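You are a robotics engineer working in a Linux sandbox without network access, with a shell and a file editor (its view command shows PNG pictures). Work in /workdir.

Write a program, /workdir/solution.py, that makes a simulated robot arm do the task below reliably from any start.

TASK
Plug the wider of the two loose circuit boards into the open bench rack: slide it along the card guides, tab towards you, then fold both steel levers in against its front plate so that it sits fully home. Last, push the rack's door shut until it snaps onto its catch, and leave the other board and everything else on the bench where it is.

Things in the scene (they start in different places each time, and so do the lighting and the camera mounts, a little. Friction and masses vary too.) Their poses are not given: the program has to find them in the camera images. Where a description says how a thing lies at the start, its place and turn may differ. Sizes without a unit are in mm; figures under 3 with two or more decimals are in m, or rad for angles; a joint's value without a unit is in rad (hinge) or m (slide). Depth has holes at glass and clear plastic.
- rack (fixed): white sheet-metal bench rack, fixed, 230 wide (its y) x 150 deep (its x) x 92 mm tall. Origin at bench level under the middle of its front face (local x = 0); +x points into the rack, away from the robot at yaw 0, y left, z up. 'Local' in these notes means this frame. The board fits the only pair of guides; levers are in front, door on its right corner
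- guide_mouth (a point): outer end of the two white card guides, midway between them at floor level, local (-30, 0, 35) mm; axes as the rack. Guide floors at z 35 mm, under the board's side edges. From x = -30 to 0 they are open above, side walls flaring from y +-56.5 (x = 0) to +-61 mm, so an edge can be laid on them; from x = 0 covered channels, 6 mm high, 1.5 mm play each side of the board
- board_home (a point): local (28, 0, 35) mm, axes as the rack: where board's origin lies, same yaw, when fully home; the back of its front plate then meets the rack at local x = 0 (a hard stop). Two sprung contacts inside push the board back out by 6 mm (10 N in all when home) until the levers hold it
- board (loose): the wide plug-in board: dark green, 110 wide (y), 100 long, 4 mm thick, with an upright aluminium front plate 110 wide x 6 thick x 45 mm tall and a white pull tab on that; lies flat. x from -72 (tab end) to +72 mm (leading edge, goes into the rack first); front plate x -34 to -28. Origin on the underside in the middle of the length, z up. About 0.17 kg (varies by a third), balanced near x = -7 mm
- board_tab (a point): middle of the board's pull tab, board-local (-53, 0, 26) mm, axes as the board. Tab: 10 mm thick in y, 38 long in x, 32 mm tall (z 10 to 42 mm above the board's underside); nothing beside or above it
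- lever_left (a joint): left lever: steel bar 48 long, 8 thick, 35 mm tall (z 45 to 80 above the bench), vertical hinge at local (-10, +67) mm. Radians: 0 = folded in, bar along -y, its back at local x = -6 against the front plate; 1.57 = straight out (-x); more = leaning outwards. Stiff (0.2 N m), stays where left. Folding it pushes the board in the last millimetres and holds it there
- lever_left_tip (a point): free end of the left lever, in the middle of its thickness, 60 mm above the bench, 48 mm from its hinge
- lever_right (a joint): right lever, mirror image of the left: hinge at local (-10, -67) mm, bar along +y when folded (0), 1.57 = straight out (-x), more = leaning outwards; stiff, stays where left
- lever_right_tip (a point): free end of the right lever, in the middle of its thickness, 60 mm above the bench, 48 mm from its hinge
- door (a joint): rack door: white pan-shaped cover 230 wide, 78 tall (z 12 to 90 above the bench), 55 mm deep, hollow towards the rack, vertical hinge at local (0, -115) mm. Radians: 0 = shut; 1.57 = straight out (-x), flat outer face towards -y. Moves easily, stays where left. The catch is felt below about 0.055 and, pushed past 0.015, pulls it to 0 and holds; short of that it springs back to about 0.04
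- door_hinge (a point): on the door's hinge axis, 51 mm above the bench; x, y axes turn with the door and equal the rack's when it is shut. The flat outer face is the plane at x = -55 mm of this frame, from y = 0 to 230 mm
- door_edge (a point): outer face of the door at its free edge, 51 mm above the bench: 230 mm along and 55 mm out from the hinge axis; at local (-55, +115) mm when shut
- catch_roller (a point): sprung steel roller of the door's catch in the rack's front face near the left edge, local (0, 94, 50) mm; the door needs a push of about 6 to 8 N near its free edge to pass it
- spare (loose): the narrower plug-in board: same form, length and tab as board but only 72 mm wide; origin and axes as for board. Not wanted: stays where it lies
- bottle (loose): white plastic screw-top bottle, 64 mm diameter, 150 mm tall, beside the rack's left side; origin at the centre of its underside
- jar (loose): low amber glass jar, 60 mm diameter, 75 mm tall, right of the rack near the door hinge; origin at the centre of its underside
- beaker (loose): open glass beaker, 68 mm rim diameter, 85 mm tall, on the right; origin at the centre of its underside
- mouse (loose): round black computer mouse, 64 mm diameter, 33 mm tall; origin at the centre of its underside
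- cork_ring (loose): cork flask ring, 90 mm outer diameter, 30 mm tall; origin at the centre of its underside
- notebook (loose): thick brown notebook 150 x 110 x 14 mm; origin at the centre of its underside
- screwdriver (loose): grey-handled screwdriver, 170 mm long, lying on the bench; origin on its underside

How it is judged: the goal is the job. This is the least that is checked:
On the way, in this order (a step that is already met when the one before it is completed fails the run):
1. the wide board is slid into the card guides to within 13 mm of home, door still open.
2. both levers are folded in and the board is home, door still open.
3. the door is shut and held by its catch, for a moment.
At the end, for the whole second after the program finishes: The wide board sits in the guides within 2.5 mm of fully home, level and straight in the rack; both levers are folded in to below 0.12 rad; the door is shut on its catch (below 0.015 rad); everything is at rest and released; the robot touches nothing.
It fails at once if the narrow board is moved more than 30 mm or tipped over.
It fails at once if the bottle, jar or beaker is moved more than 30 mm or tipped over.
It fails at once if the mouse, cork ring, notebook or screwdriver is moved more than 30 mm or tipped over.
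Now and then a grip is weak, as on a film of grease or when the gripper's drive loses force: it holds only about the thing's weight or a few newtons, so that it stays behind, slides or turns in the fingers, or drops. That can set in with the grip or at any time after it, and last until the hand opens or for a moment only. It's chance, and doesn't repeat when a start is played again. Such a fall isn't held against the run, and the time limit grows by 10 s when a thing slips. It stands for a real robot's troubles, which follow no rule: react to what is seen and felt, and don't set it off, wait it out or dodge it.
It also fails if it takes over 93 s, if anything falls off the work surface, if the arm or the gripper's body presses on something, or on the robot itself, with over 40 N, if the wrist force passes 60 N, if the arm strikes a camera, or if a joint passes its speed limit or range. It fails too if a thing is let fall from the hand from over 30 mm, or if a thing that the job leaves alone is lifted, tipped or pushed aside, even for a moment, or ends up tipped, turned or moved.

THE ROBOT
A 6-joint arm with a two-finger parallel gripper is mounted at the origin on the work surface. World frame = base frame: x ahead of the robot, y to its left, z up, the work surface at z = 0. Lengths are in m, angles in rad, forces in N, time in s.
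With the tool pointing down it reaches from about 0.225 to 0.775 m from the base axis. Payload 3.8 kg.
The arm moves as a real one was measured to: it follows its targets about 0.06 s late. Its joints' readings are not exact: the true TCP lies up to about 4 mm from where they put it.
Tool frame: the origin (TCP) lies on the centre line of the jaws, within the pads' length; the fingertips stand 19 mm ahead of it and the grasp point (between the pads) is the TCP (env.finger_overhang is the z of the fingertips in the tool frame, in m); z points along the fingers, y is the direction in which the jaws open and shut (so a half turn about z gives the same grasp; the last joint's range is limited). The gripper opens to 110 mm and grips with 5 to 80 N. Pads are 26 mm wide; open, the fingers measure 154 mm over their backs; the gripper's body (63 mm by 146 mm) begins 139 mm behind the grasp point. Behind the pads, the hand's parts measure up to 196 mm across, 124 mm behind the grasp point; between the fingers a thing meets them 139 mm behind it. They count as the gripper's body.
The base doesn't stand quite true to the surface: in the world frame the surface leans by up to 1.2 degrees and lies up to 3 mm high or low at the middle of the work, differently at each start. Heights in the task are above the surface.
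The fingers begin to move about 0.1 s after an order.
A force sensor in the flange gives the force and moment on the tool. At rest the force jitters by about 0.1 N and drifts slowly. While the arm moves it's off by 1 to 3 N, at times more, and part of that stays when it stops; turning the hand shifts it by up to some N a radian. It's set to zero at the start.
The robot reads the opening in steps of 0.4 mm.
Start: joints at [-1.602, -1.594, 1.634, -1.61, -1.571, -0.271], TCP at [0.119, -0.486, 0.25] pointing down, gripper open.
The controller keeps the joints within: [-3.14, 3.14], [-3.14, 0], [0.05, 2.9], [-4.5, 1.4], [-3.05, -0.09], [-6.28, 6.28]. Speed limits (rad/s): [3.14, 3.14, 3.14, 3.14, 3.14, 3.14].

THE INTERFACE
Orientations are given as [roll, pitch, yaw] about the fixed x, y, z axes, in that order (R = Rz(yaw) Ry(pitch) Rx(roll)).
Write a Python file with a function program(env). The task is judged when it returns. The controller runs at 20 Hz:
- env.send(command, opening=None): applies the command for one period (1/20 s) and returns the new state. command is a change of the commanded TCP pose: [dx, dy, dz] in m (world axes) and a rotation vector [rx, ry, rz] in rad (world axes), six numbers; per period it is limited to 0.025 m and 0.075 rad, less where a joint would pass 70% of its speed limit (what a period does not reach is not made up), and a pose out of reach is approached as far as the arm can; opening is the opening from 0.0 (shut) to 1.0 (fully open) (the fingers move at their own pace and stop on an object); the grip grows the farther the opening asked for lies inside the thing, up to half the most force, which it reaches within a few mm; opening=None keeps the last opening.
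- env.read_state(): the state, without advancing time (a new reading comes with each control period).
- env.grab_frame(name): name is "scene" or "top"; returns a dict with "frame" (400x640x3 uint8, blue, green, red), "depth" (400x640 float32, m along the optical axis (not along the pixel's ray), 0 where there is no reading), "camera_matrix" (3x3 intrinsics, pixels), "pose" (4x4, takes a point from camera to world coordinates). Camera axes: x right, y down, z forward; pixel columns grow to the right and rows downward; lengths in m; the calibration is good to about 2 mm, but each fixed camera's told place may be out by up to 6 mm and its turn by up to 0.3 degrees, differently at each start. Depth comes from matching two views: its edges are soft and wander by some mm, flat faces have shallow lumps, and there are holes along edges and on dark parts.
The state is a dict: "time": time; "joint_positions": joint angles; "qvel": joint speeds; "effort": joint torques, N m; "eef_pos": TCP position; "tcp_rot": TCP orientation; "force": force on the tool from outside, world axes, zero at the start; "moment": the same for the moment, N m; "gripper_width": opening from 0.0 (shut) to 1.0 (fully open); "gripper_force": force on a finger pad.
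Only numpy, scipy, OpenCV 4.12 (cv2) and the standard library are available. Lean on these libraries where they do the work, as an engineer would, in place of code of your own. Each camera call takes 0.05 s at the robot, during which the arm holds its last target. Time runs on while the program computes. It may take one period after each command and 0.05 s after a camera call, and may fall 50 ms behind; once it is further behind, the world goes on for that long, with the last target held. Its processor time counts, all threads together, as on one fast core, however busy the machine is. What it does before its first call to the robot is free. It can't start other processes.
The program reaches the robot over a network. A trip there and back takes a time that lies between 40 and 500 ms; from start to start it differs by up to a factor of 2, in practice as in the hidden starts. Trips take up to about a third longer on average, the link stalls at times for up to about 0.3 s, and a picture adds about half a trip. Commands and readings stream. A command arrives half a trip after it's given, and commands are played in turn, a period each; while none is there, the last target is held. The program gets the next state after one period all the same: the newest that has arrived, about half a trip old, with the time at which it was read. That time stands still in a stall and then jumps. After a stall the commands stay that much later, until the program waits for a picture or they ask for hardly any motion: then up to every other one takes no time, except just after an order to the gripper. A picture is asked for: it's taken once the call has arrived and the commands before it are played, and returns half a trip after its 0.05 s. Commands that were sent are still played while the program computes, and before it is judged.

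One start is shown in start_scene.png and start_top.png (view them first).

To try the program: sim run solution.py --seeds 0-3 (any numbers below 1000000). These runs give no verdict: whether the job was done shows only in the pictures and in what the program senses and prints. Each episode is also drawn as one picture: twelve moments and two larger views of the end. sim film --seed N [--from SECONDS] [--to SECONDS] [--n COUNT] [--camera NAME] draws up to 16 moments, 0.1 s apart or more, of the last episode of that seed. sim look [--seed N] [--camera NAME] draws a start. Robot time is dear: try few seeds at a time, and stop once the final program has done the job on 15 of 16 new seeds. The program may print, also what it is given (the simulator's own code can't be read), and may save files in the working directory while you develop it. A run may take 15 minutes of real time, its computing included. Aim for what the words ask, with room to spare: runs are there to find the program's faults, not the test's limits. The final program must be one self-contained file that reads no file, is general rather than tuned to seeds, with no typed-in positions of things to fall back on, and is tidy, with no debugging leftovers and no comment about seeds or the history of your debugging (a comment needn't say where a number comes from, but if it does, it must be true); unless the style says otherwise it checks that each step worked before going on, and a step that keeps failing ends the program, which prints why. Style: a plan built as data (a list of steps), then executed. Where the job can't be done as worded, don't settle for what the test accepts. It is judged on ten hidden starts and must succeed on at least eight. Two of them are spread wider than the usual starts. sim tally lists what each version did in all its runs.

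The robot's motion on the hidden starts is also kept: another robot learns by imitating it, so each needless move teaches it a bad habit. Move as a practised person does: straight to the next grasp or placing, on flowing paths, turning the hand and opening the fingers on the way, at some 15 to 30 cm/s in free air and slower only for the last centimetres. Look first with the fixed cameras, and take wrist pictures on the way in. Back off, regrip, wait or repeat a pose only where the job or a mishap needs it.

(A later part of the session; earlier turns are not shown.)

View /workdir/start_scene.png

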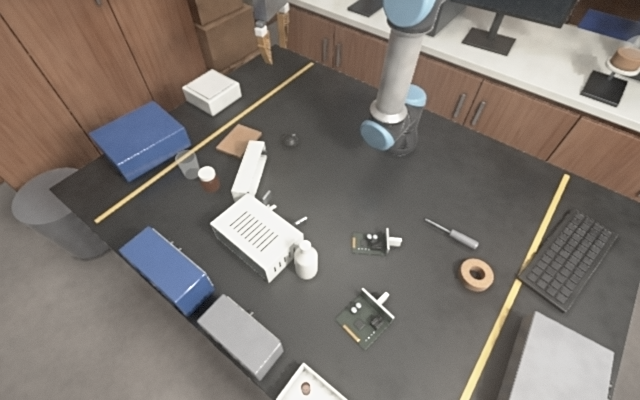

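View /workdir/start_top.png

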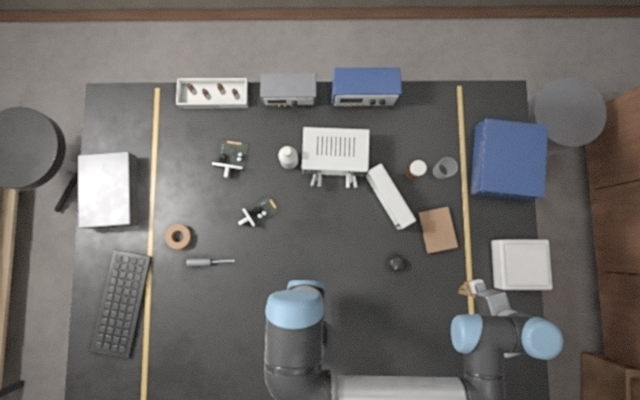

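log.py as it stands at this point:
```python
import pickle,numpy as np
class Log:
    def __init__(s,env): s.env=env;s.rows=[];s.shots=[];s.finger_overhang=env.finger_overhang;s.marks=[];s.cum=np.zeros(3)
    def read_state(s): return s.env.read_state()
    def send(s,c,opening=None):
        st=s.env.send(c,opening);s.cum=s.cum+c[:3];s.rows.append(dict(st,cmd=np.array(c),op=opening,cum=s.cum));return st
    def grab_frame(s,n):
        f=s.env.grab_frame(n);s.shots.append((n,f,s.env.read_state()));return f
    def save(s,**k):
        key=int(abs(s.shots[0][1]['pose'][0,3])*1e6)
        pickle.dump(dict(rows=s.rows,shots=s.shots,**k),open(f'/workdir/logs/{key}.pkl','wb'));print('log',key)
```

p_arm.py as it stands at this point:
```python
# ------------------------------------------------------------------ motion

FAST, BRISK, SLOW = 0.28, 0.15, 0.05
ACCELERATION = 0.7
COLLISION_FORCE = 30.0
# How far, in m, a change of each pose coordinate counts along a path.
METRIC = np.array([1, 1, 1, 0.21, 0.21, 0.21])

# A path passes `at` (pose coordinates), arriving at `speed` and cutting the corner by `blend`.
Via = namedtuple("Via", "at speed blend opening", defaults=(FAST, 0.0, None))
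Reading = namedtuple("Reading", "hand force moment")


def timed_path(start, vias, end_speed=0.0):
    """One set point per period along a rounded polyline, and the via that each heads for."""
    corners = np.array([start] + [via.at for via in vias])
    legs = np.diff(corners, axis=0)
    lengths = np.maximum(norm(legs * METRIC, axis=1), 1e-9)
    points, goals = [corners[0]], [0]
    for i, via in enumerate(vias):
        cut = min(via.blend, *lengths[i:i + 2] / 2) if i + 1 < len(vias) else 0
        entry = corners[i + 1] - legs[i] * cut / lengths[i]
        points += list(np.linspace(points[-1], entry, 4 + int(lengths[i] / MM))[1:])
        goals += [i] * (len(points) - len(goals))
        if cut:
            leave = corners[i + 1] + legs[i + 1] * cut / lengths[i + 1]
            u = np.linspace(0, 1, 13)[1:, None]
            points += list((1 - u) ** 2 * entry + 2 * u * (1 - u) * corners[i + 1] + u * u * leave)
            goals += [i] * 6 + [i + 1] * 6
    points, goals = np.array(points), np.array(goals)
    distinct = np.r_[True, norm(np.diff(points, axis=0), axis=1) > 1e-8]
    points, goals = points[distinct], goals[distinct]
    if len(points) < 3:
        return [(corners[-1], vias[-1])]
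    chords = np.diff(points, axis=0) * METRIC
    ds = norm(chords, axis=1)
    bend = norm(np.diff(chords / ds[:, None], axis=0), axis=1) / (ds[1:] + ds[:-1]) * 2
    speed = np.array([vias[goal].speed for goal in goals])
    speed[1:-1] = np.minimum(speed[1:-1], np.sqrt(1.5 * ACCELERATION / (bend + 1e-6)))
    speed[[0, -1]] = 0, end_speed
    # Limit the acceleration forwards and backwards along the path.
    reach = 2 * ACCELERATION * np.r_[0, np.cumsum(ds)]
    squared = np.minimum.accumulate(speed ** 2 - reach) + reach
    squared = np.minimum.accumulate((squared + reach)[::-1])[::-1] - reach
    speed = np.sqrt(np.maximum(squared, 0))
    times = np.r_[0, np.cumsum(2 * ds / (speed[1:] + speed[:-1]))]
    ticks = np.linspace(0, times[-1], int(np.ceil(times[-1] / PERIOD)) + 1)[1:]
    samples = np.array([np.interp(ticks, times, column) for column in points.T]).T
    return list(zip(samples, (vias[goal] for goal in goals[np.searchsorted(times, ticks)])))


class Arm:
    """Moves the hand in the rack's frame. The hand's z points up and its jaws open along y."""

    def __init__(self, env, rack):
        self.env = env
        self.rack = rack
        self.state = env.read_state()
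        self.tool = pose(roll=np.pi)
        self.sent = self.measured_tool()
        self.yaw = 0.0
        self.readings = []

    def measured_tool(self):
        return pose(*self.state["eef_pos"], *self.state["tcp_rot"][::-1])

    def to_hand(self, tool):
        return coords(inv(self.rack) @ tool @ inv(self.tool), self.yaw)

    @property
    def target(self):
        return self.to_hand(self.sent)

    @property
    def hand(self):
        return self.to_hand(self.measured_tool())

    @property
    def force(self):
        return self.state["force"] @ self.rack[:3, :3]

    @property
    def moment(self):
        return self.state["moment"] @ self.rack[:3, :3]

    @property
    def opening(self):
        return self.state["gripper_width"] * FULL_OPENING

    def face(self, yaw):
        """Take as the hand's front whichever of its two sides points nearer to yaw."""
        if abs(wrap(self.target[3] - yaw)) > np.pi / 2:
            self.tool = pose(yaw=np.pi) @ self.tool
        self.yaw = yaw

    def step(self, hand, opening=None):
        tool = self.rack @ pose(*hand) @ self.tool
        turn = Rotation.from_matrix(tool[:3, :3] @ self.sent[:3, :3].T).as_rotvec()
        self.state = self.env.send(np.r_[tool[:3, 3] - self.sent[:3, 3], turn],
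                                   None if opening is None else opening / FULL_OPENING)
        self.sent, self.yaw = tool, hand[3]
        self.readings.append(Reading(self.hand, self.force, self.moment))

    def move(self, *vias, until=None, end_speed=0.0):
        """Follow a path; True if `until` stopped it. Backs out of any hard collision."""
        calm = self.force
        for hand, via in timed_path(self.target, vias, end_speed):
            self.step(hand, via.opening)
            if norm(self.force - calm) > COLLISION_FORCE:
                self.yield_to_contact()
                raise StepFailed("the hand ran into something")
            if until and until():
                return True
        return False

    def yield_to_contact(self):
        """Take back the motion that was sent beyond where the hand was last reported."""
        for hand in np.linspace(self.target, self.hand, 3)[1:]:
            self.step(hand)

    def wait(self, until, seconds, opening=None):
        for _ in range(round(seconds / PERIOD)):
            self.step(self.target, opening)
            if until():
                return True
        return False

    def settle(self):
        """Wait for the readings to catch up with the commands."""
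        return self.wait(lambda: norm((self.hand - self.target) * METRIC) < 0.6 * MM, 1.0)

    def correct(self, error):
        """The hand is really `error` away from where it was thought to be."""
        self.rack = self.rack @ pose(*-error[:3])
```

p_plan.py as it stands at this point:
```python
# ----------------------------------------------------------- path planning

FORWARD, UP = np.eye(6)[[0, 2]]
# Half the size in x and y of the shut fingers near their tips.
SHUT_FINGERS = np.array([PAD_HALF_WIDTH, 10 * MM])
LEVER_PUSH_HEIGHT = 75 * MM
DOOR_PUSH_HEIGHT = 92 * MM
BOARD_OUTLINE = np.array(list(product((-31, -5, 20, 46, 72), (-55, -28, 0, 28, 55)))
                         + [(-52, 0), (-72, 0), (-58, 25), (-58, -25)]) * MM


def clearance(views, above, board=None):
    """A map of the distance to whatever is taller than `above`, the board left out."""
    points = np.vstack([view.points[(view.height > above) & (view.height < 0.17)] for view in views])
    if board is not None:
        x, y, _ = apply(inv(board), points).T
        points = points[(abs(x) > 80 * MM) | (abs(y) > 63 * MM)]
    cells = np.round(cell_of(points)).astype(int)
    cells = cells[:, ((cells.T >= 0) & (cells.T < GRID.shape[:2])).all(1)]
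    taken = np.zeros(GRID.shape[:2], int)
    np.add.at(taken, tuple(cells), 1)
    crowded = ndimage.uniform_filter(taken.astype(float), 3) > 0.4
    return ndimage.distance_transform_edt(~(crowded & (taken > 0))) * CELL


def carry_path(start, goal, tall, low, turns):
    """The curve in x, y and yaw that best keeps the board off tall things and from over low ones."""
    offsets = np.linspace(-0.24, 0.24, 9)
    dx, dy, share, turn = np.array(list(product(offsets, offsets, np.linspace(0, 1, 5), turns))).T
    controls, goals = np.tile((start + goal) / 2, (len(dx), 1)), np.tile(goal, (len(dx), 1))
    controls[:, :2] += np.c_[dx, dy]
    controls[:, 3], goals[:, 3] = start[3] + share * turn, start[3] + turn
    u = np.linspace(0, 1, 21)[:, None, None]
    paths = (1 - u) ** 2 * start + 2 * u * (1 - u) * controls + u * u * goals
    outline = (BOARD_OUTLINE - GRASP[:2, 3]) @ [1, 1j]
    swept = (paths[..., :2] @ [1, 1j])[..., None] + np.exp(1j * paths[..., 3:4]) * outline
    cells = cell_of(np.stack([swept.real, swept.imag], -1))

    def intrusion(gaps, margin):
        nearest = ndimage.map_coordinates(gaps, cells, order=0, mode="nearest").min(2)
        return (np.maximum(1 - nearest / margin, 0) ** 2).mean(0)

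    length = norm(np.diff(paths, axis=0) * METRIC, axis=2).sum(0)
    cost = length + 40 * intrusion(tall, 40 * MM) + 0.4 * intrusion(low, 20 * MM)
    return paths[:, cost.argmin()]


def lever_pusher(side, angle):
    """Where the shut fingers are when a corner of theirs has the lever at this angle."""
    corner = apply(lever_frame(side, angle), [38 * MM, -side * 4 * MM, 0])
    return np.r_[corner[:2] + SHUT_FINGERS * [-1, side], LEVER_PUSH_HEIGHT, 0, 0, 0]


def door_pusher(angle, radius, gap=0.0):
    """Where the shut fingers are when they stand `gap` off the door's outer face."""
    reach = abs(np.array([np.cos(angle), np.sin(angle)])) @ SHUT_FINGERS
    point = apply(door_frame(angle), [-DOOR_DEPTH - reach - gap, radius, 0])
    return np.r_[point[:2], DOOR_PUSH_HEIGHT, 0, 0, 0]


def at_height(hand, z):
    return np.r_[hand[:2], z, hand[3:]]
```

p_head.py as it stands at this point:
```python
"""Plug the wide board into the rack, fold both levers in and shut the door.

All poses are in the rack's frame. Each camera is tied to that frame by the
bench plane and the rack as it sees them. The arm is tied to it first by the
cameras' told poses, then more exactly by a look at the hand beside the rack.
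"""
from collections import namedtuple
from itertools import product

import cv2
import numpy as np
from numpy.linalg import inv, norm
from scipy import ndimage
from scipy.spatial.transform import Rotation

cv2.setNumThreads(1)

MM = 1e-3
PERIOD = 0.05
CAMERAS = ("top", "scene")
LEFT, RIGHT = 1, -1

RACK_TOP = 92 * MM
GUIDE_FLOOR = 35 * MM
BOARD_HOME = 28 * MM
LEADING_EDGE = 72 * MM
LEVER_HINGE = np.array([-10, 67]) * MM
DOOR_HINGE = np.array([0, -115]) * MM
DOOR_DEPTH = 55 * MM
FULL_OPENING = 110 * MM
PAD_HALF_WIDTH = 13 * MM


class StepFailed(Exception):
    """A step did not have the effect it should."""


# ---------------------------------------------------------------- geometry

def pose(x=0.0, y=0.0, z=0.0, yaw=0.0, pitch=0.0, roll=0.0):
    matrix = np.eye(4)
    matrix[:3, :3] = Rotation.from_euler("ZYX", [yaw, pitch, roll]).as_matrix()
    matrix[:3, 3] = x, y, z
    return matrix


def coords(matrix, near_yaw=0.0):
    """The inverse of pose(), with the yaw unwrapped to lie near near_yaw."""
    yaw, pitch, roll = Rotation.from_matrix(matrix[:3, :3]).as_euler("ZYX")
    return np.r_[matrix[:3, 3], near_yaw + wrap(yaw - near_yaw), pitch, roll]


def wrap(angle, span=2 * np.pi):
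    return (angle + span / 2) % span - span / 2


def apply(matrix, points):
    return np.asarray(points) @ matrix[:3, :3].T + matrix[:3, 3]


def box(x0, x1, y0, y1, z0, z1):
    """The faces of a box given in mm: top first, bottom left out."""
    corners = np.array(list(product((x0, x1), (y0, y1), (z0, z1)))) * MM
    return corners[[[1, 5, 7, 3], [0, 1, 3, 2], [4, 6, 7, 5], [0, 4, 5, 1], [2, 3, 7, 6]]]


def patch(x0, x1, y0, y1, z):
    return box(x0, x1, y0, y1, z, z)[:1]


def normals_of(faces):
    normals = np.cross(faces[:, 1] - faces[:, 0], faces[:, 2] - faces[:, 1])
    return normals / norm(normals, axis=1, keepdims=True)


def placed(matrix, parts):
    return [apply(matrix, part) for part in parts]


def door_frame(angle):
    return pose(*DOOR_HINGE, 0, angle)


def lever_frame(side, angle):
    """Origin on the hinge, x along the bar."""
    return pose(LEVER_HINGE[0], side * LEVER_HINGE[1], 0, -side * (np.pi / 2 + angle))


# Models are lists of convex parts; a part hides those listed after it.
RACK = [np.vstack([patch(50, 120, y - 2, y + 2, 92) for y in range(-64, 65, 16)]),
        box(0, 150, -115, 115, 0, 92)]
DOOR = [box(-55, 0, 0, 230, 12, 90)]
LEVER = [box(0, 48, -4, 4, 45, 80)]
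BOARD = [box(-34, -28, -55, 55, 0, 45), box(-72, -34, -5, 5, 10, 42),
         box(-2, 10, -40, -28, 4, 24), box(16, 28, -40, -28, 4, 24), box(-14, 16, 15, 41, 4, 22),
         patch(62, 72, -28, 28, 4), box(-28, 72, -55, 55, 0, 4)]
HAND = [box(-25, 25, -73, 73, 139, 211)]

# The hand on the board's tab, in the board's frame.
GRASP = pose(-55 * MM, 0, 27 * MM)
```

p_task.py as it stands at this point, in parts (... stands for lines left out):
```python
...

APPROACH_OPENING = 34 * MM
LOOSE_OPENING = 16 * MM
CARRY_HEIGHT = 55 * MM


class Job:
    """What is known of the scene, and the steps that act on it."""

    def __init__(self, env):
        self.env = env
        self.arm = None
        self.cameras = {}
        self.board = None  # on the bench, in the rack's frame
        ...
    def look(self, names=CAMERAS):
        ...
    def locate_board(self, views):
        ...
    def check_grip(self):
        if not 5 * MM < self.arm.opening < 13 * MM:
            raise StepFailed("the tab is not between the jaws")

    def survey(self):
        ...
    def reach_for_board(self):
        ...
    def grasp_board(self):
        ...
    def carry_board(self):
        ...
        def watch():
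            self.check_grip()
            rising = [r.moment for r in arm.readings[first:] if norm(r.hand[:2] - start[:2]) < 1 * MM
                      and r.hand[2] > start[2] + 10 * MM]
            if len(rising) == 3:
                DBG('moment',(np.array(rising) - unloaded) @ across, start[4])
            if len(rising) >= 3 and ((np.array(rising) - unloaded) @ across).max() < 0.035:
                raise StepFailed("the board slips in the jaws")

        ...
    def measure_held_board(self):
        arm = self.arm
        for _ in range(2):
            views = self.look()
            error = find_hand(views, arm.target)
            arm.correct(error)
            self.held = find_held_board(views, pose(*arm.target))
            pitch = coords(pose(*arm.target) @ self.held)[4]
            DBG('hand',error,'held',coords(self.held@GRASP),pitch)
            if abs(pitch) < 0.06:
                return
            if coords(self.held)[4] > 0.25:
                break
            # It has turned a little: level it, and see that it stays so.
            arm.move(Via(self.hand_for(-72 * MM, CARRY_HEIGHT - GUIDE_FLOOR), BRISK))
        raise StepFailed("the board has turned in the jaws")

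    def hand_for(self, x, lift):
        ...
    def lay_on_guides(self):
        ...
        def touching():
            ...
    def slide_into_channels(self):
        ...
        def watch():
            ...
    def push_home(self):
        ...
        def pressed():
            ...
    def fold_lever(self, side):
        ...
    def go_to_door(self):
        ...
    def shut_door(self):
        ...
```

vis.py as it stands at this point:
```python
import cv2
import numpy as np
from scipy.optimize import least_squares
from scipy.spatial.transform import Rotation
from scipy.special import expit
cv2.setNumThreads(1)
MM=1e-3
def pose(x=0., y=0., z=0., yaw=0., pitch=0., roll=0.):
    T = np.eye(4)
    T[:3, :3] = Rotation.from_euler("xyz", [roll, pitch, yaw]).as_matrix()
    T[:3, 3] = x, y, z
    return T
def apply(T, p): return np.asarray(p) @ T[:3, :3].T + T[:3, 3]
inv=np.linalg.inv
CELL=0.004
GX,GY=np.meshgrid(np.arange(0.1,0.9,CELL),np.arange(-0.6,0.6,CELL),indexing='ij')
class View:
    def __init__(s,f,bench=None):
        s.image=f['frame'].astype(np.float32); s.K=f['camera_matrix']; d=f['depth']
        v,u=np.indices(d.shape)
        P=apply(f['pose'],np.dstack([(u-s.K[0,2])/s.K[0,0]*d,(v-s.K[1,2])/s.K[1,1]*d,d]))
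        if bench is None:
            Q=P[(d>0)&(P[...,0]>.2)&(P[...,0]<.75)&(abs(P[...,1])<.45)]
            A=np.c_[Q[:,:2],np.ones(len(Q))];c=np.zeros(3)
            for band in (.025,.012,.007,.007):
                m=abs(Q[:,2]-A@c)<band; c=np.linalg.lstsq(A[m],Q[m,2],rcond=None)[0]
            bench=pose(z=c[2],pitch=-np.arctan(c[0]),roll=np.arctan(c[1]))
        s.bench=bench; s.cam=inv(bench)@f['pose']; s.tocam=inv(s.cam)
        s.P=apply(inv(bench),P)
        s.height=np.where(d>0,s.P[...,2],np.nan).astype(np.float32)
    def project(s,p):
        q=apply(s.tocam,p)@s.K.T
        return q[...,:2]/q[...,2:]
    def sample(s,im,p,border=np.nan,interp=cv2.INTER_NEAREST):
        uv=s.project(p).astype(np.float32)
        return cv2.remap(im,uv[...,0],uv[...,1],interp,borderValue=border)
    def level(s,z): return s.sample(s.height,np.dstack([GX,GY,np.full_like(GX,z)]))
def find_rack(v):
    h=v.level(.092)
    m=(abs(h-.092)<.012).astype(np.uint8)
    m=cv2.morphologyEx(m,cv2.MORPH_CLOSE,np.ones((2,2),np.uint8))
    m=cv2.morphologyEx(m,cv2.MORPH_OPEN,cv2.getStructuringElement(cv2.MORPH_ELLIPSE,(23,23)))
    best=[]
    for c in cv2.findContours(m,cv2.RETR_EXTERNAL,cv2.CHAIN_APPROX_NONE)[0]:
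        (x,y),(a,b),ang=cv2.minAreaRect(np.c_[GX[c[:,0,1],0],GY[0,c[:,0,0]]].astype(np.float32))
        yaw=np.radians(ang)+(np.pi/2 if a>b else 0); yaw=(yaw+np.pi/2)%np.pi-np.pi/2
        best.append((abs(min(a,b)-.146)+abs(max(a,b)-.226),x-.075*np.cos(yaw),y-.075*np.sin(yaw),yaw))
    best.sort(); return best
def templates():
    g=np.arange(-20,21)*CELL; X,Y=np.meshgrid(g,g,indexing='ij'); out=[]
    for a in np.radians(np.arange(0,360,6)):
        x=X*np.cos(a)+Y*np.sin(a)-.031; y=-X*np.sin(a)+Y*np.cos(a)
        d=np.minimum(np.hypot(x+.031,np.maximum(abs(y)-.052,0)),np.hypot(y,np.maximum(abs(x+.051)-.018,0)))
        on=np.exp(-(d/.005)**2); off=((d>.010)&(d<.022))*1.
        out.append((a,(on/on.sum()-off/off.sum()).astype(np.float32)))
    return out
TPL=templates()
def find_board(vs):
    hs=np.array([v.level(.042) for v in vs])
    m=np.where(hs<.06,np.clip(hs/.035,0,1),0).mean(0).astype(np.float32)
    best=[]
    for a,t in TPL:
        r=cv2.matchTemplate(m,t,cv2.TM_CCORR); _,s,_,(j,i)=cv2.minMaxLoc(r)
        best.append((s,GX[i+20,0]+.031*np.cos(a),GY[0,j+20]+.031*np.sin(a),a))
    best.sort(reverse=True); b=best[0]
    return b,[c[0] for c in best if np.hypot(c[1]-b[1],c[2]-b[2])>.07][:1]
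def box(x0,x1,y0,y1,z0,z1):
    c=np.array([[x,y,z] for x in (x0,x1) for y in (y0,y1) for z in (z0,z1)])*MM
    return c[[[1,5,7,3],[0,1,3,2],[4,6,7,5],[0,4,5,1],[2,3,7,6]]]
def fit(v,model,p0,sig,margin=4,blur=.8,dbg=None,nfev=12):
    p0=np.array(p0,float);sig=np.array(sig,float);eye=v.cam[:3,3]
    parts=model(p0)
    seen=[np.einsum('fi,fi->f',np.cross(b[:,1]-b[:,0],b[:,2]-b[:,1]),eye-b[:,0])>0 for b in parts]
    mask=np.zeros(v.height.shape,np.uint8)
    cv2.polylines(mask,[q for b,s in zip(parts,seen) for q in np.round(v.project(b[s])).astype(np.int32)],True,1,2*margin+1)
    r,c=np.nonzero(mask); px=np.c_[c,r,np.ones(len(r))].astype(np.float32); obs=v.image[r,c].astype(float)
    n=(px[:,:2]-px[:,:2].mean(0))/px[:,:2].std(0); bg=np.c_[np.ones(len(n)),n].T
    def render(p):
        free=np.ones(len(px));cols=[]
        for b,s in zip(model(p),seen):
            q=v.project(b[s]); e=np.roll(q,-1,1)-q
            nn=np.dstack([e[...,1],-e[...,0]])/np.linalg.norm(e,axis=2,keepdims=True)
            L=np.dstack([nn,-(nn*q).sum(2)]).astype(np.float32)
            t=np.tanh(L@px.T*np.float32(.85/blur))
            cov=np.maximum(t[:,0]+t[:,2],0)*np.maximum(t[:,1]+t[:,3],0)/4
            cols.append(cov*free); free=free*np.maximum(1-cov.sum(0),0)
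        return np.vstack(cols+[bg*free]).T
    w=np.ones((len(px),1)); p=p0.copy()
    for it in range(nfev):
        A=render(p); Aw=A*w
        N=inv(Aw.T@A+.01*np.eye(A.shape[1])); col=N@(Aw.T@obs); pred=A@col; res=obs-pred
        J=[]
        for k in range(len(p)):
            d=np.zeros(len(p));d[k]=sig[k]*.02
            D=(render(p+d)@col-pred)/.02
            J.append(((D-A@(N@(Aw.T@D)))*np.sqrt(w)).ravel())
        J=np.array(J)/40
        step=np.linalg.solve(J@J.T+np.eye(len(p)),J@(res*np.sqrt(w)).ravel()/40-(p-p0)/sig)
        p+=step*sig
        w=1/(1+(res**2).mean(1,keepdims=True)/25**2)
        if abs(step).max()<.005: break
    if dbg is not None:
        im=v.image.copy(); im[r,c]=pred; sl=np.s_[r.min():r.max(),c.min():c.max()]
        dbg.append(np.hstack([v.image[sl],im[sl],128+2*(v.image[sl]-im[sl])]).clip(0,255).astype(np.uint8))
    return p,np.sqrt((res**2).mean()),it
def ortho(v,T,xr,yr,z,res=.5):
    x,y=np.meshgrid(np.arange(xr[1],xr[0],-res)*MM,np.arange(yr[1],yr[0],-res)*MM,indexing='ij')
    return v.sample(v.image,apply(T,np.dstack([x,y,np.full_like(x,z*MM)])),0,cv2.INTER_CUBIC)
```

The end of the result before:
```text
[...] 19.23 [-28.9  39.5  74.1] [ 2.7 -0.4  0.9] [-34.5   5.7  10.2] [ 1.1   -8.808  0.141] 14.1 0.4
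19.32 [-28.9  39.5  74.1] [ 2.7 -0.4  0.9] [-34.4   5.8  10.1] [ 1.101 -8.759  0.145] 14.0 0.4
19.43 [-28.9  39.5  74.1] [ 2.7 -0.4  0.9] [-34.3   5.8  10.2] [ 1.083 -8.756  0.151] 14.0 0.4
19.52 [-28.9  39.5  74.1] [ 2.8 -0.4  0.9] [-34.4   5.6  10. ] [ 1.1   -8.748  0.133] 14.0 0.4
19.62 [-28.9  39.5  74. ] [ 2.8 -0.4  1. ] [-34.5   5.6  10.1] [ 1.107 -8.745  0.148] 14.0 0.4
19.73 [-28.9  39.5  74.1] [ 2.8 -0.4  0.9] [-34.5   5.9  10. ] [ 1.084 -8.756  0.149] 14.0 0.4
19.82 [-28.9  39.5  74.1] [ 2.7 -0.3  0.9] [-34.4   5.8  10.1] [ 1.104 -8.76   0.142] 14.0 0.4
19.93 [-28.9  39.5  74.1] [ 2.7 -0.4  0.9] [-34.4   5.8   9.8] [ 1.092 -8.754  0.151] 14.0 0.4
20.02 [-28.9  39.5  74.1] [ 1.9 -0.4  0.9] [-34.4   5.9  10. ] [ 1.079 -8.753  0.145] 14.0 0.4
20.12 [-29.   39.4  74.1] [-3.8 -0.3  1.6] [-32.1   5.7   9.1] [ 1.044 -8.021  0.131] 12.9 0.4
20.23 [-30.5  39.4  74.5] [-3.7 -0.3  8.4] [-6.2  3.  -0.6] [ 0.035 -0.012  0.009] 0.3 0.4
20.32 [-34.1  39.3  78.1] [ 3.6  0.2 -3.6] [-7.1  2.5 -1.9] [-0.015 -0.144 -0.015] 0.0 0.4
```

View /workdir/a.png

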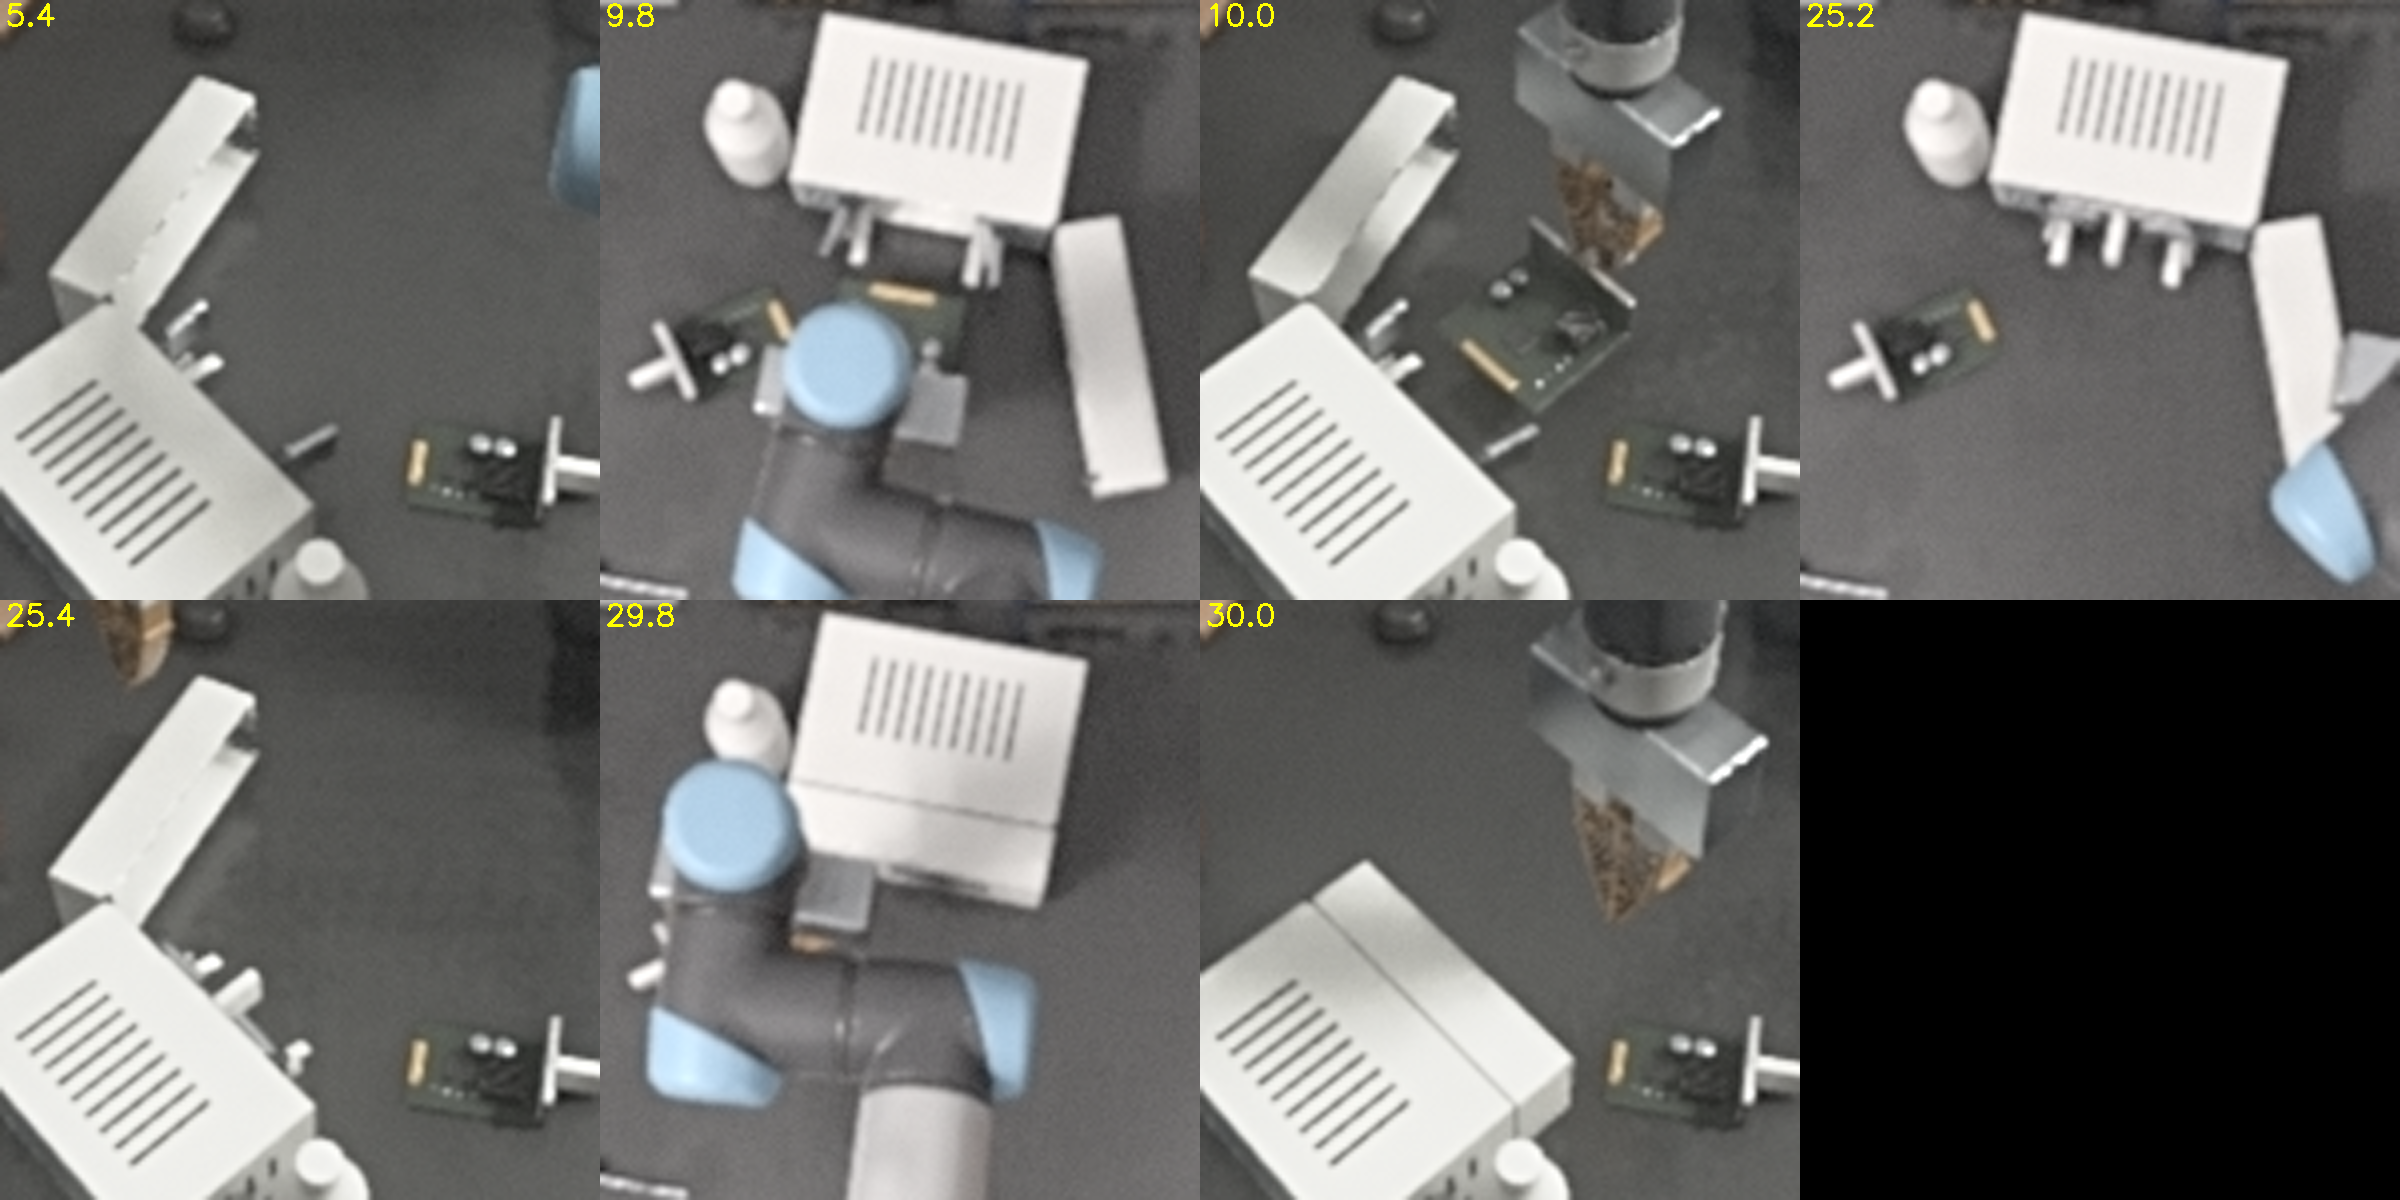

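```bash
cd /workdir; python3 - <<'E'
import re
v=open('p_vis.py').read()
v=re.sub(r"\n *DBG\(.*","",v)
v=v.rstrip()+'''


def door_push_radius(top_view, angle):
    """How far from the hinge to push, so that the fingers come down clear of jar and beaker."""
    radii = np.array([190, 205, 175, 160, 145]) * MM
    room = np.array(list(product(range(-120, -69, 5), range(-30, 31, 5), [75]))) * MM
    points = apply(door_frame(angle), room + radii[:, None, None] * [0, 1, 0])
    # Glass shows as holes in the depth, so only a reading near the bench counts as free.
    blocked = (~(top_view.sample(top_view.height, points) < 55 * MM)).mean(1)
    return radii[np.argmax(blocked < blocked.min() + 0.04)]


'''
open('p_vis.py','w').write(v)

s=open('p_arm.py').read()
s=s.replace("def timed_path(start, vias, end_speed=0.0):","def timed_path(start, vias, start_speed, end_speed):")
s=s.replace("speed[[0, -1]] = 0, end_speed","speed[[0, -1]] = start_speed, end_speed")
s=s.replace("COLLISION_FORCE = 30.0\n","""COLLISION_FORCE = 35.0
# The arm gives about 1 mm per 10 N, so a bound on how far the target may lead the reported
# pose bounds the force of a press, however late the readings come.
PRESS_LEAD = 2.4 * MM
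PRESS_SPEED = 0.015
""")
s=s.replace("        self.readings = []\n","        self.speed = 0.0\n        self.force_zero = np.zeros(3)\n        self.readings = []\n")
s=s.replace('return self.state["force"] @ self.rack[:3, :3]','return (self.state["force"] - self.force_zero) @ self.rack[:3, :3]')
s=s.replace("self.sent, self.yaw = tool, hand[3]","self.sent, self.yaw, self.speed = tool, hand[3], 0.0")
a=s.index('    def move(');b=s.index('    def wait(')
s=s[:a]+'''    def move(self, *vias, watch=None, force_limit=COLLISION_FORCE, end_speed=0.0):
        """Follow a path, calling `watch` each period; stop if the force passes the limit."""
        for hand, via in timed_path(self.target, vias, self.speed, end_speed):
            self.step(hand, via.opening)
            if norm(self.force) > force_limit:
                self.yield_to_contact()
                raise StepFailed("it ran into something")
            if watch:
                watch()
        self.speed = end_speed

    def yield_to_contact(self):
        """Take back the motion that was sent beyond where the hand was last reported."""
        for hand in np.linspace(self.target, self.hand, 3)[1:]:
            self.step(hand)

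    def press(self, direction, limit, force, beyond=-np.inf):
        """Creep along a direction, as far as `limit` along it, until pushed back by `force`.

        A force met before `beyond` is pushed through. Returns whether the force was met.
        """
        deadline = self.state["time"] + 2.0 + 3 * (limit - self.target @ direction) / PRESS_SPEED
        while self.state["time"] < deadline:
            sent, reached = self.target @ direction, self.hand @ direction
            felt = -np.mean([reading.force for reading in self.readings[-2:]], axis=0)
            if felt @ direction[:3] > force and reached > beyond:
                return True
            if reached > limit - 0.3 * MM:
                break
            ahead = min(sent + PRESS_SPEED * PERIOD, reached + PRESS_LEAD, limit + PRESS_LEAD / 2)
            self.step(self.target + direction * max(ahead - sent, 0))
        return False

'''+s[b:]
a=s.index('    def settle(')
s=s[:a]+'''    def settle(self):
        """Wait for the readings to catch up with the commands."""
        self.wait(lambda: norm((self.hand - self.target) * METRIC) < 0.6 * MM, 1.0)

    def tare(self):
        self.force_zero = self.state["force"]

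    def correct(self, error):
        """The hand is really `error` away from where it was thought to be."""
        self.rack = self.rack @ pose(*-error[:3])


'''
open('p_arm.py','w').write(s)

s=open('p_plan.py').read()
s=s.replace("# Half the size in x and y of the shut fingers near their tips.\nSHUT_FINGERS = np.array([PAD_HALF_WIDTH, 10 * MM])","# Half the size in x and y of the tapered, shut fingers where they meet a lever or the door.\nFINGERS_AT_LEVER = np.array([15.5, 10]) * MM\nFINGERS_AT_DOOR = np.array([13, 10]) * MM")
s=s.replace("SHUT_FINGERS * [-1","FINGERS_AT_LEVER * [-1").replace("@ SHUT_FINGERS","@ FINGERS_AT_DOOR")
s=s.replace("controls[:, :2] += np.c_[dx, dy]\n","controls[:, :2] += np.c_[dx, dy]\n    controls[:, 2] = start[2]\n")
open('p_plan.py','w').write(s)
h=open('p_head.py').read().replace("PAD_HALF_WIDTH = 13 * MM\n","").replace("BOARD_HOME = 28 * MM\n","")
open('p_head.py','w').write(h)
E
cat > p_task.py <<'E'
# --------------------------------------------------------------- the steps

APPROACH_OPENING = 34 * MM
EASED_OPENING = 16 * MM
LIFT = 85 * MM
STAGING_HEIGHT = 55 * MM
ABOVE_LEVERS = 112 * MM
ABOVE_DOOR = 128 * MM
ABOVE_BOTTLE = 190 * MM
# The hand's x when the fingers rest against the front plate of a board that is home.
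HAND_AT_HOME = -22 * MM


class Job:
    """What is known of the scene, and the steps that act on it."""

    def __init__(self, env):
        self.env = env
        self.arm = None
        self.cameras = {}
        self.board = None  # where it lay, in the rack's frame
        self.held = None  # where it hangs, in the hand's frame
        self.floor = 0.0  # how much higher the guide floors were felt than seen
        self.tall = self.low = None
        self.levers = {}
        self.door = self.door_radius = None

    def look(self, names=CAMERAS):
        return [View(self.env.grab_frame(name), self.cameras[name]) for name in names]

    def holding(self):
        return 5 * MM < self.arm.opening < 13 * MM

    def check_grip(self):
        if not self.holding():
            raise StepFailed("the tab is not between the jaws")

    def hand_for(self, x, lift):
        """The hand's pose that has the board's leading edge at x, `lift` above the guide floors."""
        edge = pose(x, 0, GUIDE_FLOOR + lift, pitch=0.01)
        return coords(edge @ pose(-LEADING_EDGE) @ inv(self.held))

    def staging_pose(self):
        """Short of the levers, and so near the base that the top camera sees past the wrist."""
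        return coords(pose(min(-0.144, 0.49 - self.arm.rack[0, 3]), 0, STAGING_HEIGHT) @ GRASP)

    def survey(self):
        shots = [self.env.grab_frame(name) for name in CAMERAS]
        racks = [find_rack(shot) for shot in shots]
        self.cameras = {name: inv(rack) @ shot["pose"]
                        for name, rack, shot in zip(CAMERAS, racks, shots)}
        views = [View(shot, self.cameras[name]) for name, shot in zip(CAMERAS, shots)]
        self.board = find_board(views)
        self.tall = clearance(views, 58 * MM, self.board)
        self.low = clearance(views, 18 * MM, self.board)
        self.levers = {side: find_lever(views, side) for side in (LEFT, RIGHT)}
        self.door = find_door(views)
        self.door_radius = door_push_radius(views[0], self.door)
        self.arm = Arm(self.env, pose(*np.mean([coords(rack) for rack in racks], axis=0)))

    def reach_for_board(self):
        arm = self.arm
        arm.face(coords(self.board)[3])
        hover = coords(self.board @ GRASP @ pose(z=48 * MM), arm.yaw)
        above = at_height(hover, ABOVE_BOTTLE)
        vias = [Via(above, FAST, 0.08, APPROACH_OPENING), Via(hover, FAST, 0, APPROACH_OPENING)]
        # Swing wide of the arm's base if the straight way would pass close to it.
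        middle = (arm.target + above) / 2
        base = inv(arm.rack)[:2, 3]
        outward = middle[:2] - base
        if norm(outward) < 0.36 and norm((above - arm.target)[:2]) > 0.4:
            middle[:2] = base + outward * 0.38 / norm(outward)
            vias.insert(0, Via(middle, FAST, 0.3, APPROACH_OPENING))
        arm.move(*vias)
        arm.correct(find_hand(self.look(["scene"]), arm.target))

    def grasp_board(self):
        arm = self.arm
        arm.move(Via(coords(self.board @ GRASP @ pose(z=36 * MM), arm.yaw), BRISK, 5 * MM),
                 Via(coords(self.board @ GRASP, arm.yaw), 0.09))
        arm.wait(lambda: arm.opening < 11 * MM, 1.5, opening=0)
        self.check_grip()

    def carry_board(self):
        arm = self.arm
        start, first = arm.target, len(arm.readings)
        across = pose(*start)[:3, 1]
        unloaded = np.median([reading.moment @ across for reading in arm.readings[-12:-3]])

        def watch():
            """The board's weight hangs ahead of the jaws: a sound grip lifts its moment too."""
            self.check_grip()
            lifting = [reading.moment @ across - unloaded for reading in arm.readings[first:]
                       if norm(reading.hand[:2] - start[:2]) < 1 * MM
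                       and reading.hand[2] > start[2] + 15 * MM]
            if len(lifting) >= 3 and max(lifting) < 0.035:
                raise StepFailed("the board slips in the jaws")

        shortest = wrap(-start[3])
        turns = [turn for turn in (shortest, shortest - np.copysign(2 * np.pi, shortest))
                 if abs(arm.state["joint_positions"][5] - turn) < 5.6] or [shortest]
        path = carry_path(start + UP * LIFT, self.staging_pose(), self.tall, self.low, turns)
        arm.move(Via(path[0], FAST, 30 * MM), *(Via(hand, FAST, 30 * MM) for hand in path[2::2]),
                 watch=watch)
        arm.yaw = 0.0

    def measure_held_board(self):
        arm = self.arm
        for may_level in (True, False):
            views = self.look()
            arm.correct(find_hand(views, arm.target))
            self.held = find_held_board(views, pose(*arm.target))
            if abs(coords(pose(*arm.target) @ self.held)[4]) < 0.06:
                return
            if may_level and coords(self.held)[4] < 0.22:
                # It has turned a little: level it, and see that it stays so.
                edge = self.staging_pose()[0] - GRASP[0, 3] + LEADING_EDGE
                arm.move(Via(self.hand_for(edge, STAGING_HEIGHT - GUIDE_FLOOR), BRISK))
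            else:
                raise StepFailed("the board has turned in the jaws")

    def lay_on_guides(self):
        arm = self.arm
        arm.step(arm.target)
        arm.tare()
        arm.move(Via(self.hand_for(-42 * MM, 9 * MM), BRISK, 15 * MM),
                 Via(self.hand_for(-19 * MM, 3.5 * MM), 0.08),
                 watch=self.check_grip, force_limit=12)
        arm.settle()
        arm.tare()
        expected = self.hand_for(0, 0)[2]
        touched = arm.press(-UP, 7 * MM - expected, 1.1)
        self.floor = arm.hand[2] - expected
        if not touched or self.floor > 3 * MM:
            raise StepFailed("the guide floors were not felt where they should be")
        self.check_grip()

    def slide_into_channels(self):
        self.arm.move(Via(self.hand_for(-12 * MM, self.floor), 0.03, 3 * MM),
                      Via(self.hand_for(5 * MM, self.floor), 0.03, 3 * MM),
                      Via(self.hand_for(32 * MM, self.floor + 1.5 * MM), 0.06),
                      force_limit=15, end_speed=0.06)

    def push_board_in(self):
        """With the jaws eased, the channels steer the board and the fingers push on its plate."""
        arm = self.arm
        near = np.r_[HAND_AT_HOME - 6 * MM, 0, arm.target[2], 0, 0, 0]
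        arm.move(Via(near, 0.07, 0, EASED_OPENING), force_limit=20, end_speed=PRESS_SPEED)
        if not arm.press(FORWARD, HAND_AT_HOME + 4 * MM, 3.5, beyond=HAND_AT_HOME - 9 * MM):
            raise StepFailed("the sprung contacts were not felt")

    def fold_lever(self, side):
        arm = self.arm
        away = arm.target - FORWARD * 8 * MM
        lean = max(-np.cos(self.levers[side]), 0)
        beside = np.r_[-50 * MM, side * (89 + 48 * lean) * MM, LEVER_PUSH_HEIGHT, 0, 0, 0]
        sweep = [Via(lever_pusher(side, angle), 0.1, 10 * MM) for angle in np.linspace(1.4, 0.1, 8)]
        arm.move(Via(away, BRISK, 5 * MM), Via(at_height(away, ABOVE_LEVERS), FAST, 12 * MM),
                 Via(at_height(beside, ABOVE_LEVERS), FAST, 12 * MM, 0),
                 Via(beside, BRISK, 6 * MM), *sweep, end_speed=PRESS_SPEED)
        folded = lever_pusher(side, 0)[0]
        if not arm.press(FORWARD, folded + 5 * MM, 14, beyond=folded - 3 * MM):
            raise StepFailed("the lever was not felt to reach the front plate")

    def push_door(self):
        arm, radius = self.arm, self.door_radius
        away = arm.target - FORWARD * 10 * MM
        beside = door_pusher(self.door, radius, gap=14 * MM)
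        angles = np.linspace(self.door, 0.07, 2 + int(self.door / 0.15))[1:]
        sweep = [Via(door_pusher(angle, radius), 0.22, 30 * MM) for angle in angles]
        arm.move(Via(away, BRISK, 5 * MM), Via(at_height(away, ABOVE_DOOR), FAST, 18 * MM),
                 Via(at_height(beside, ABOVE_DOOR), FAST, 18 * MM), Via(beside, BRISK, 10 * MM),
                 *sweep, end_speed=PRESS_SPEED)
        shut = door_pusher(0, radius)[0]
        arm.press(FORWARD, shut + 4 * MM, 8, beyond=shut - 2 * MM)

    def stand_back(self):
        """Leave whatever the fingers touch, and see how the door stands."""
        away = self.arm.target - FORWARD * 20 * MM
        self.arm.move(Via(away, BRISK, 12 * MM), Via(at_height(away - FORWARD * 40 * MM, 0.15), FAST))
        self.door = find_door(self.look())

    def check_door(self):
        self.stand_back()
        if self.door > 0.02:
            raise StepFailed(f"the door stands {self.door:.3f} rad open")

    def back_off(self):
        self.arm.move(Via(self.arm.target - FORWARD * 10 * MM, SLOW), force_limit=np.inf)

    def set_board_down(self):
        """Back where it lay if the hand is still there, otherwise in front of the rack."""
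        arm = self.arm
        spot = coords(self.board @ GRASP, arm.yaw)
        if norm((arm.target - spot)[:2]) > 60 * MM or spot[2] > GRASP[2, 3] + 5 * MM:
            spot = coords(pose(*at_height(self.staging_pose(), GRASP[2, 3])), arm.yaw)
        low = max(spot[2], min(arm.target[2], spot[2] + 20 * MM))
        arm.move(Via(at_height(spot, arm.target[2]), 0.1, 5 * MM), Via(at_height(spot, low), 0.1),
                 force_limit=np.inf)
        arm.settle()
        arm.tare()
        arm.press(-UP, -spot[2], 8)

    def find_board_again(self):
        arm = self.arm
        if self.holding():
            self.set_board_down()
        arm.wait(lambda: arm.opening > 25 * MM, 1.0, opening=APPROACH_OPENING)
        arm.move(Via(at_height(arm.target, ABOVE_BOTTLE), FAST), force_limit=np.inf)
        self.board = find_board(self.look())


# ---------------------------------------------------------------- the plan

# When a step fails, `remedy` is run and the plan goes on from the step named `resume`.
Step = namedtuple("Step", "name action remedy resume", defaults=(None, None))
REGRASP = (Job.find_board_again, "reach for the board")
PLAN = [
    Step("survey the bench", Job.survey),
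    Step("reach for the board", Job.reach_for_board, *REGRASP),
    Step("grasp the tab", Job.grasp_board, *REGRASP),
    Step("carry the board to the rack", Job.carry_board, *REGRASP),
    Step("see how the board hangs", Job.measure_held_board, *REGRASP),
    Step("lay its edge on the guides", Job.lay_on_guides, *REGRASP),
    Step("slide it into the channels", Job.slide_into_channels, *REGRASP),
    Step("push it up to the contacts", Job.push_board_in, Job.back_off),
    Step("fold the left lever", partial(Job.fold_lever, side=LEFT), Job.back_off),
    Step("fold the right lever", partial(Job.fold_lever, side=RIGHT), Job.back_off),
    Step("push the door shut", Job.push_door, Job.stand_back),
    Step("see that the door holds", Job.check_door, None, "push the door shut"),
]
MAX_TRIES = 4


def program(env):
    job, names, failures = Job(env), [step.name for step in PLAN], Counter()
    index, remedy = 0, None
    while index < len(PLAN):
        step = PLAN[index]
        try:
            if remedy:
                remedy(job)
                remedy = None
            step.action(job)
            index += 1
        except StepFailed as reason:
            print(f"Could not {step.name}: {reason}.")
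            failures[step.name] += 1
            if failures[step.name] == MAX_TRIES:
                print(f"Giving up after {MAX_TRIES} tries.")
                return
            index, remedy = names.index(step.resume or step.name), step.remedy
    print("The board is home, the levers are folded and the door is shut.")
E
sed -i 's/^from collections import namedtuple/from collections import Counter, namedtuple\nfrom functools import partial/' p_head.py
cat > dev.py <<'E'

import sys;sys.path.insert(0,'/workdir')
from log import Log
np.set_printoptions(suppress=True,precision=4,linewidth=200)
def DBG(*a): print('  %.2f'%ENV.read_state()['time'],*a)
def spy(name,fmt):
    f=globals()[name]
    def g(*a,**k):
        r=f(*a,**k);DBG(name,fmt(r));return r
    globals()[name]=g
spy('find_hand',lambda r:r);spy('find_held_board',lambda r:coords(r@GRASP));spy('find_board',coords);spy('find_door',lambda r:round(r,4));spy('door_push_radius',lambda r:r)
_press=Arm.press
def press(s,d,limit,force,beyond=-np.inf):
    r=_press(s,d,limit,force,beyond);DBG('press',r,'at %.1f limit %.1f'%(s.hand@d*1e3,limit*1e3),s.force.round(1));return r
Arm.press=press
_init=Job.__init__
def init(s,env):
    global JOB;JOB=s;_init(s,env)
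Job.__init__=init
_program=program
def program(env):
    global ENV
    ENV=Log(env)
    try:_program(ENV)
    finally:ENV.save(rack=JOB.arm.rack,cams=list(JOB.cameras.values()))
E
cat > mk.sh <<'E'
cat p_head.py p_vis.py p_arm.py p_plan.py p_task.py > solution.py; cat solution.py dev.py > run.py
E
sh mk.sh; sim run run.py --seeds 1-4
```

```text
seed 1: ran (29.89 s, 0.57 s of it while the program computed)
  peaks (forces smoothed over 0.04 s; joint_speed as a share of its limit): {'wrist_N': 20.42, 'joint_speed': 0.47}
  printed:
      0.74 find_board [0.0768 0.3212 0.     2.1759 0.     0.    ]
      0.81 find_door 2.1065
      0.81 door_push_radius 0.19
      5.08 find_hand [-0.0018  0.0081  0.0007 -0.0002]
      10.89 find_hand [ 0.0018 -0.0006 -0.0017  0.0032]
      11.02 find_held_board [0.0017 0.0005 0.0002 0.0073 0.0107 0.    ]
      12.42 press True at -61.8 limit -56.0 [-1.1 -0.3  1.5]
      15.17 press True at -26.5 limit -18.0 [-6.7 -0.4  4.5]
      18.27 press True at -29.5 limit -24.5 [-14.8  -1.6   7. ]
      21.32 press True at -29.4 limit -24.5 [-15.2   1.1   7.5]
      27.37 press True at -69.0 limit -64.0 [-11.1   0.4   6.8]
      28.54 find_door -0.0018
    The board is home, the levers are folded and the door is shut.
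    log 298884
seed 2: ran (29.32 s, 0.66 s of it while the program computed)
  peaks (forces smoothed over 0.04 s; joint_speed as a share of its limit): {'wrist_N': 21.27, 'joint_speed': 0.3}
  printed:
      0.80 find_board [-0.0774  0.3519  0.      1.3838  0.      0.    ]
      0.86 find_door 2.0196
      0.86 door_push_radius 0.19
      5.22 find_hand [0.0008 0.005  0.0037 0.0106]
      9.24 find_hand [ 0.001   0.0008 -0.0013  0.0094]
      9.38 find_held_board [-0.0006  0.0017  0.      0.0153  0.0051  0.    ]
      10.78 press True at -63.4 limit -56.2 [-0.2  0.4  1.4]
      13.57 press True at -25.6 limit -18.0 [-6.3 -0.3  4.1]
      16.88 press True at -28.6 limit -24.5 [-15.4  -2.6   6.7]
      20.32 press True at -28.6 limit -24.5 [-16.7   1.4   7.9]
      26.72 press True at -67.9 limit -64.0 [-12.9  -1.3   7.8]
      27.93 find_door 0.0081
    The board is home, the levers are folded and the door is shut.
    log 282224
seed 3: ran (28.77 s, 0.68 s of it while the program computed)
  peaks (forces smoothed over 0.04 s; joint_speed as a share of its limit): {'wrist_N': 21.77, 'joint_speed': 0.24}
  printed:
      0.81 find_board [-0.0445  0.3702  0.      0.0133  0.      0.    ]
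      0.86 find_door 2.0426
      0.86 door_push_radius 0.19
      5.09 find_hand [0.0014 0.0012 0.0028 0.0114]
      9.04 find_hand [0.0021 0.0004 0.0006 0.0138]
      9.17 find_held_board [ 0.0007  0.001  -0.0001  0.0125  0.0104 -0.    ]
      10.67 press True at -61.1 limit -56.4 [-0.8 -0.5  1.6]
      13.47 press True at -25.5 limit -18.0 [-3.6 -0.1  3.2]
      16.72 press True at -28.3 limit -24.5 [-14.9  -3.2   6.5]
      20.02 press True at -28.2 limit -24.5 [-14.7   2.4   7.6]
      26.17 press True at -67.8 limit -64.0 [-12.9   0.5   8.5]
      27.36 find_door 0.0051
    The board is home, the levers are folded and the door is shut.
    log 272394
seed 4: ran (28.67 s, 0.57 s of it while the program computed)
  peaks (forces smoothed over 0.04 s; joint_speed as a share of its limit): {'wrist_N': 20.26, 'joint_speed': 0.47}
  printed:
      0.72 find_board [-0.1085  0.306   0.     -1.8575  0.      0.    ]
      0.79 find_door 2.0819
      0.79 door_push_radius 0.19
      5.58 find_hand [-0.003   0.0012 -0.0018  0.0128]
      9.92 find_hand [-0.0013 -0.0009  0.0007  0.008 ]
      10.05 find_held_board [ 0.0014  0.0016 -0.      0.0088  0.0056 -0.    ]
      11.45 press True at -61.7 limit -56.3 [-0.6  0.2  1.7]
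      14.19 press True at -26.2 limit -18.0 [-5.4 -0.9  3.5]
      17.19 press True at -29.4 limit -24.5 [-15.8  -2.1   6.7]
      20.24 press True at -29.4 limit -24.5 [-15.1   0.4   6.4]
      26.19 press True at -68.9 limit -64.0 [-12.5  -0.9   7. ]
      27.33 find_door 0.0068
    The board is home, the levers are folded and the door is shut.
    log 293266
seed 1 drawn, picture: /workdir/pics/film_20_1.png
seed 2 drawn, picture: /workdir/pics/film_20_2.png
seed 3 drawn, picture: /workdir/pics/film_20_3.png
seed 4 drawn, picture: /workdir/pics/film_20_4.png
4 run
```

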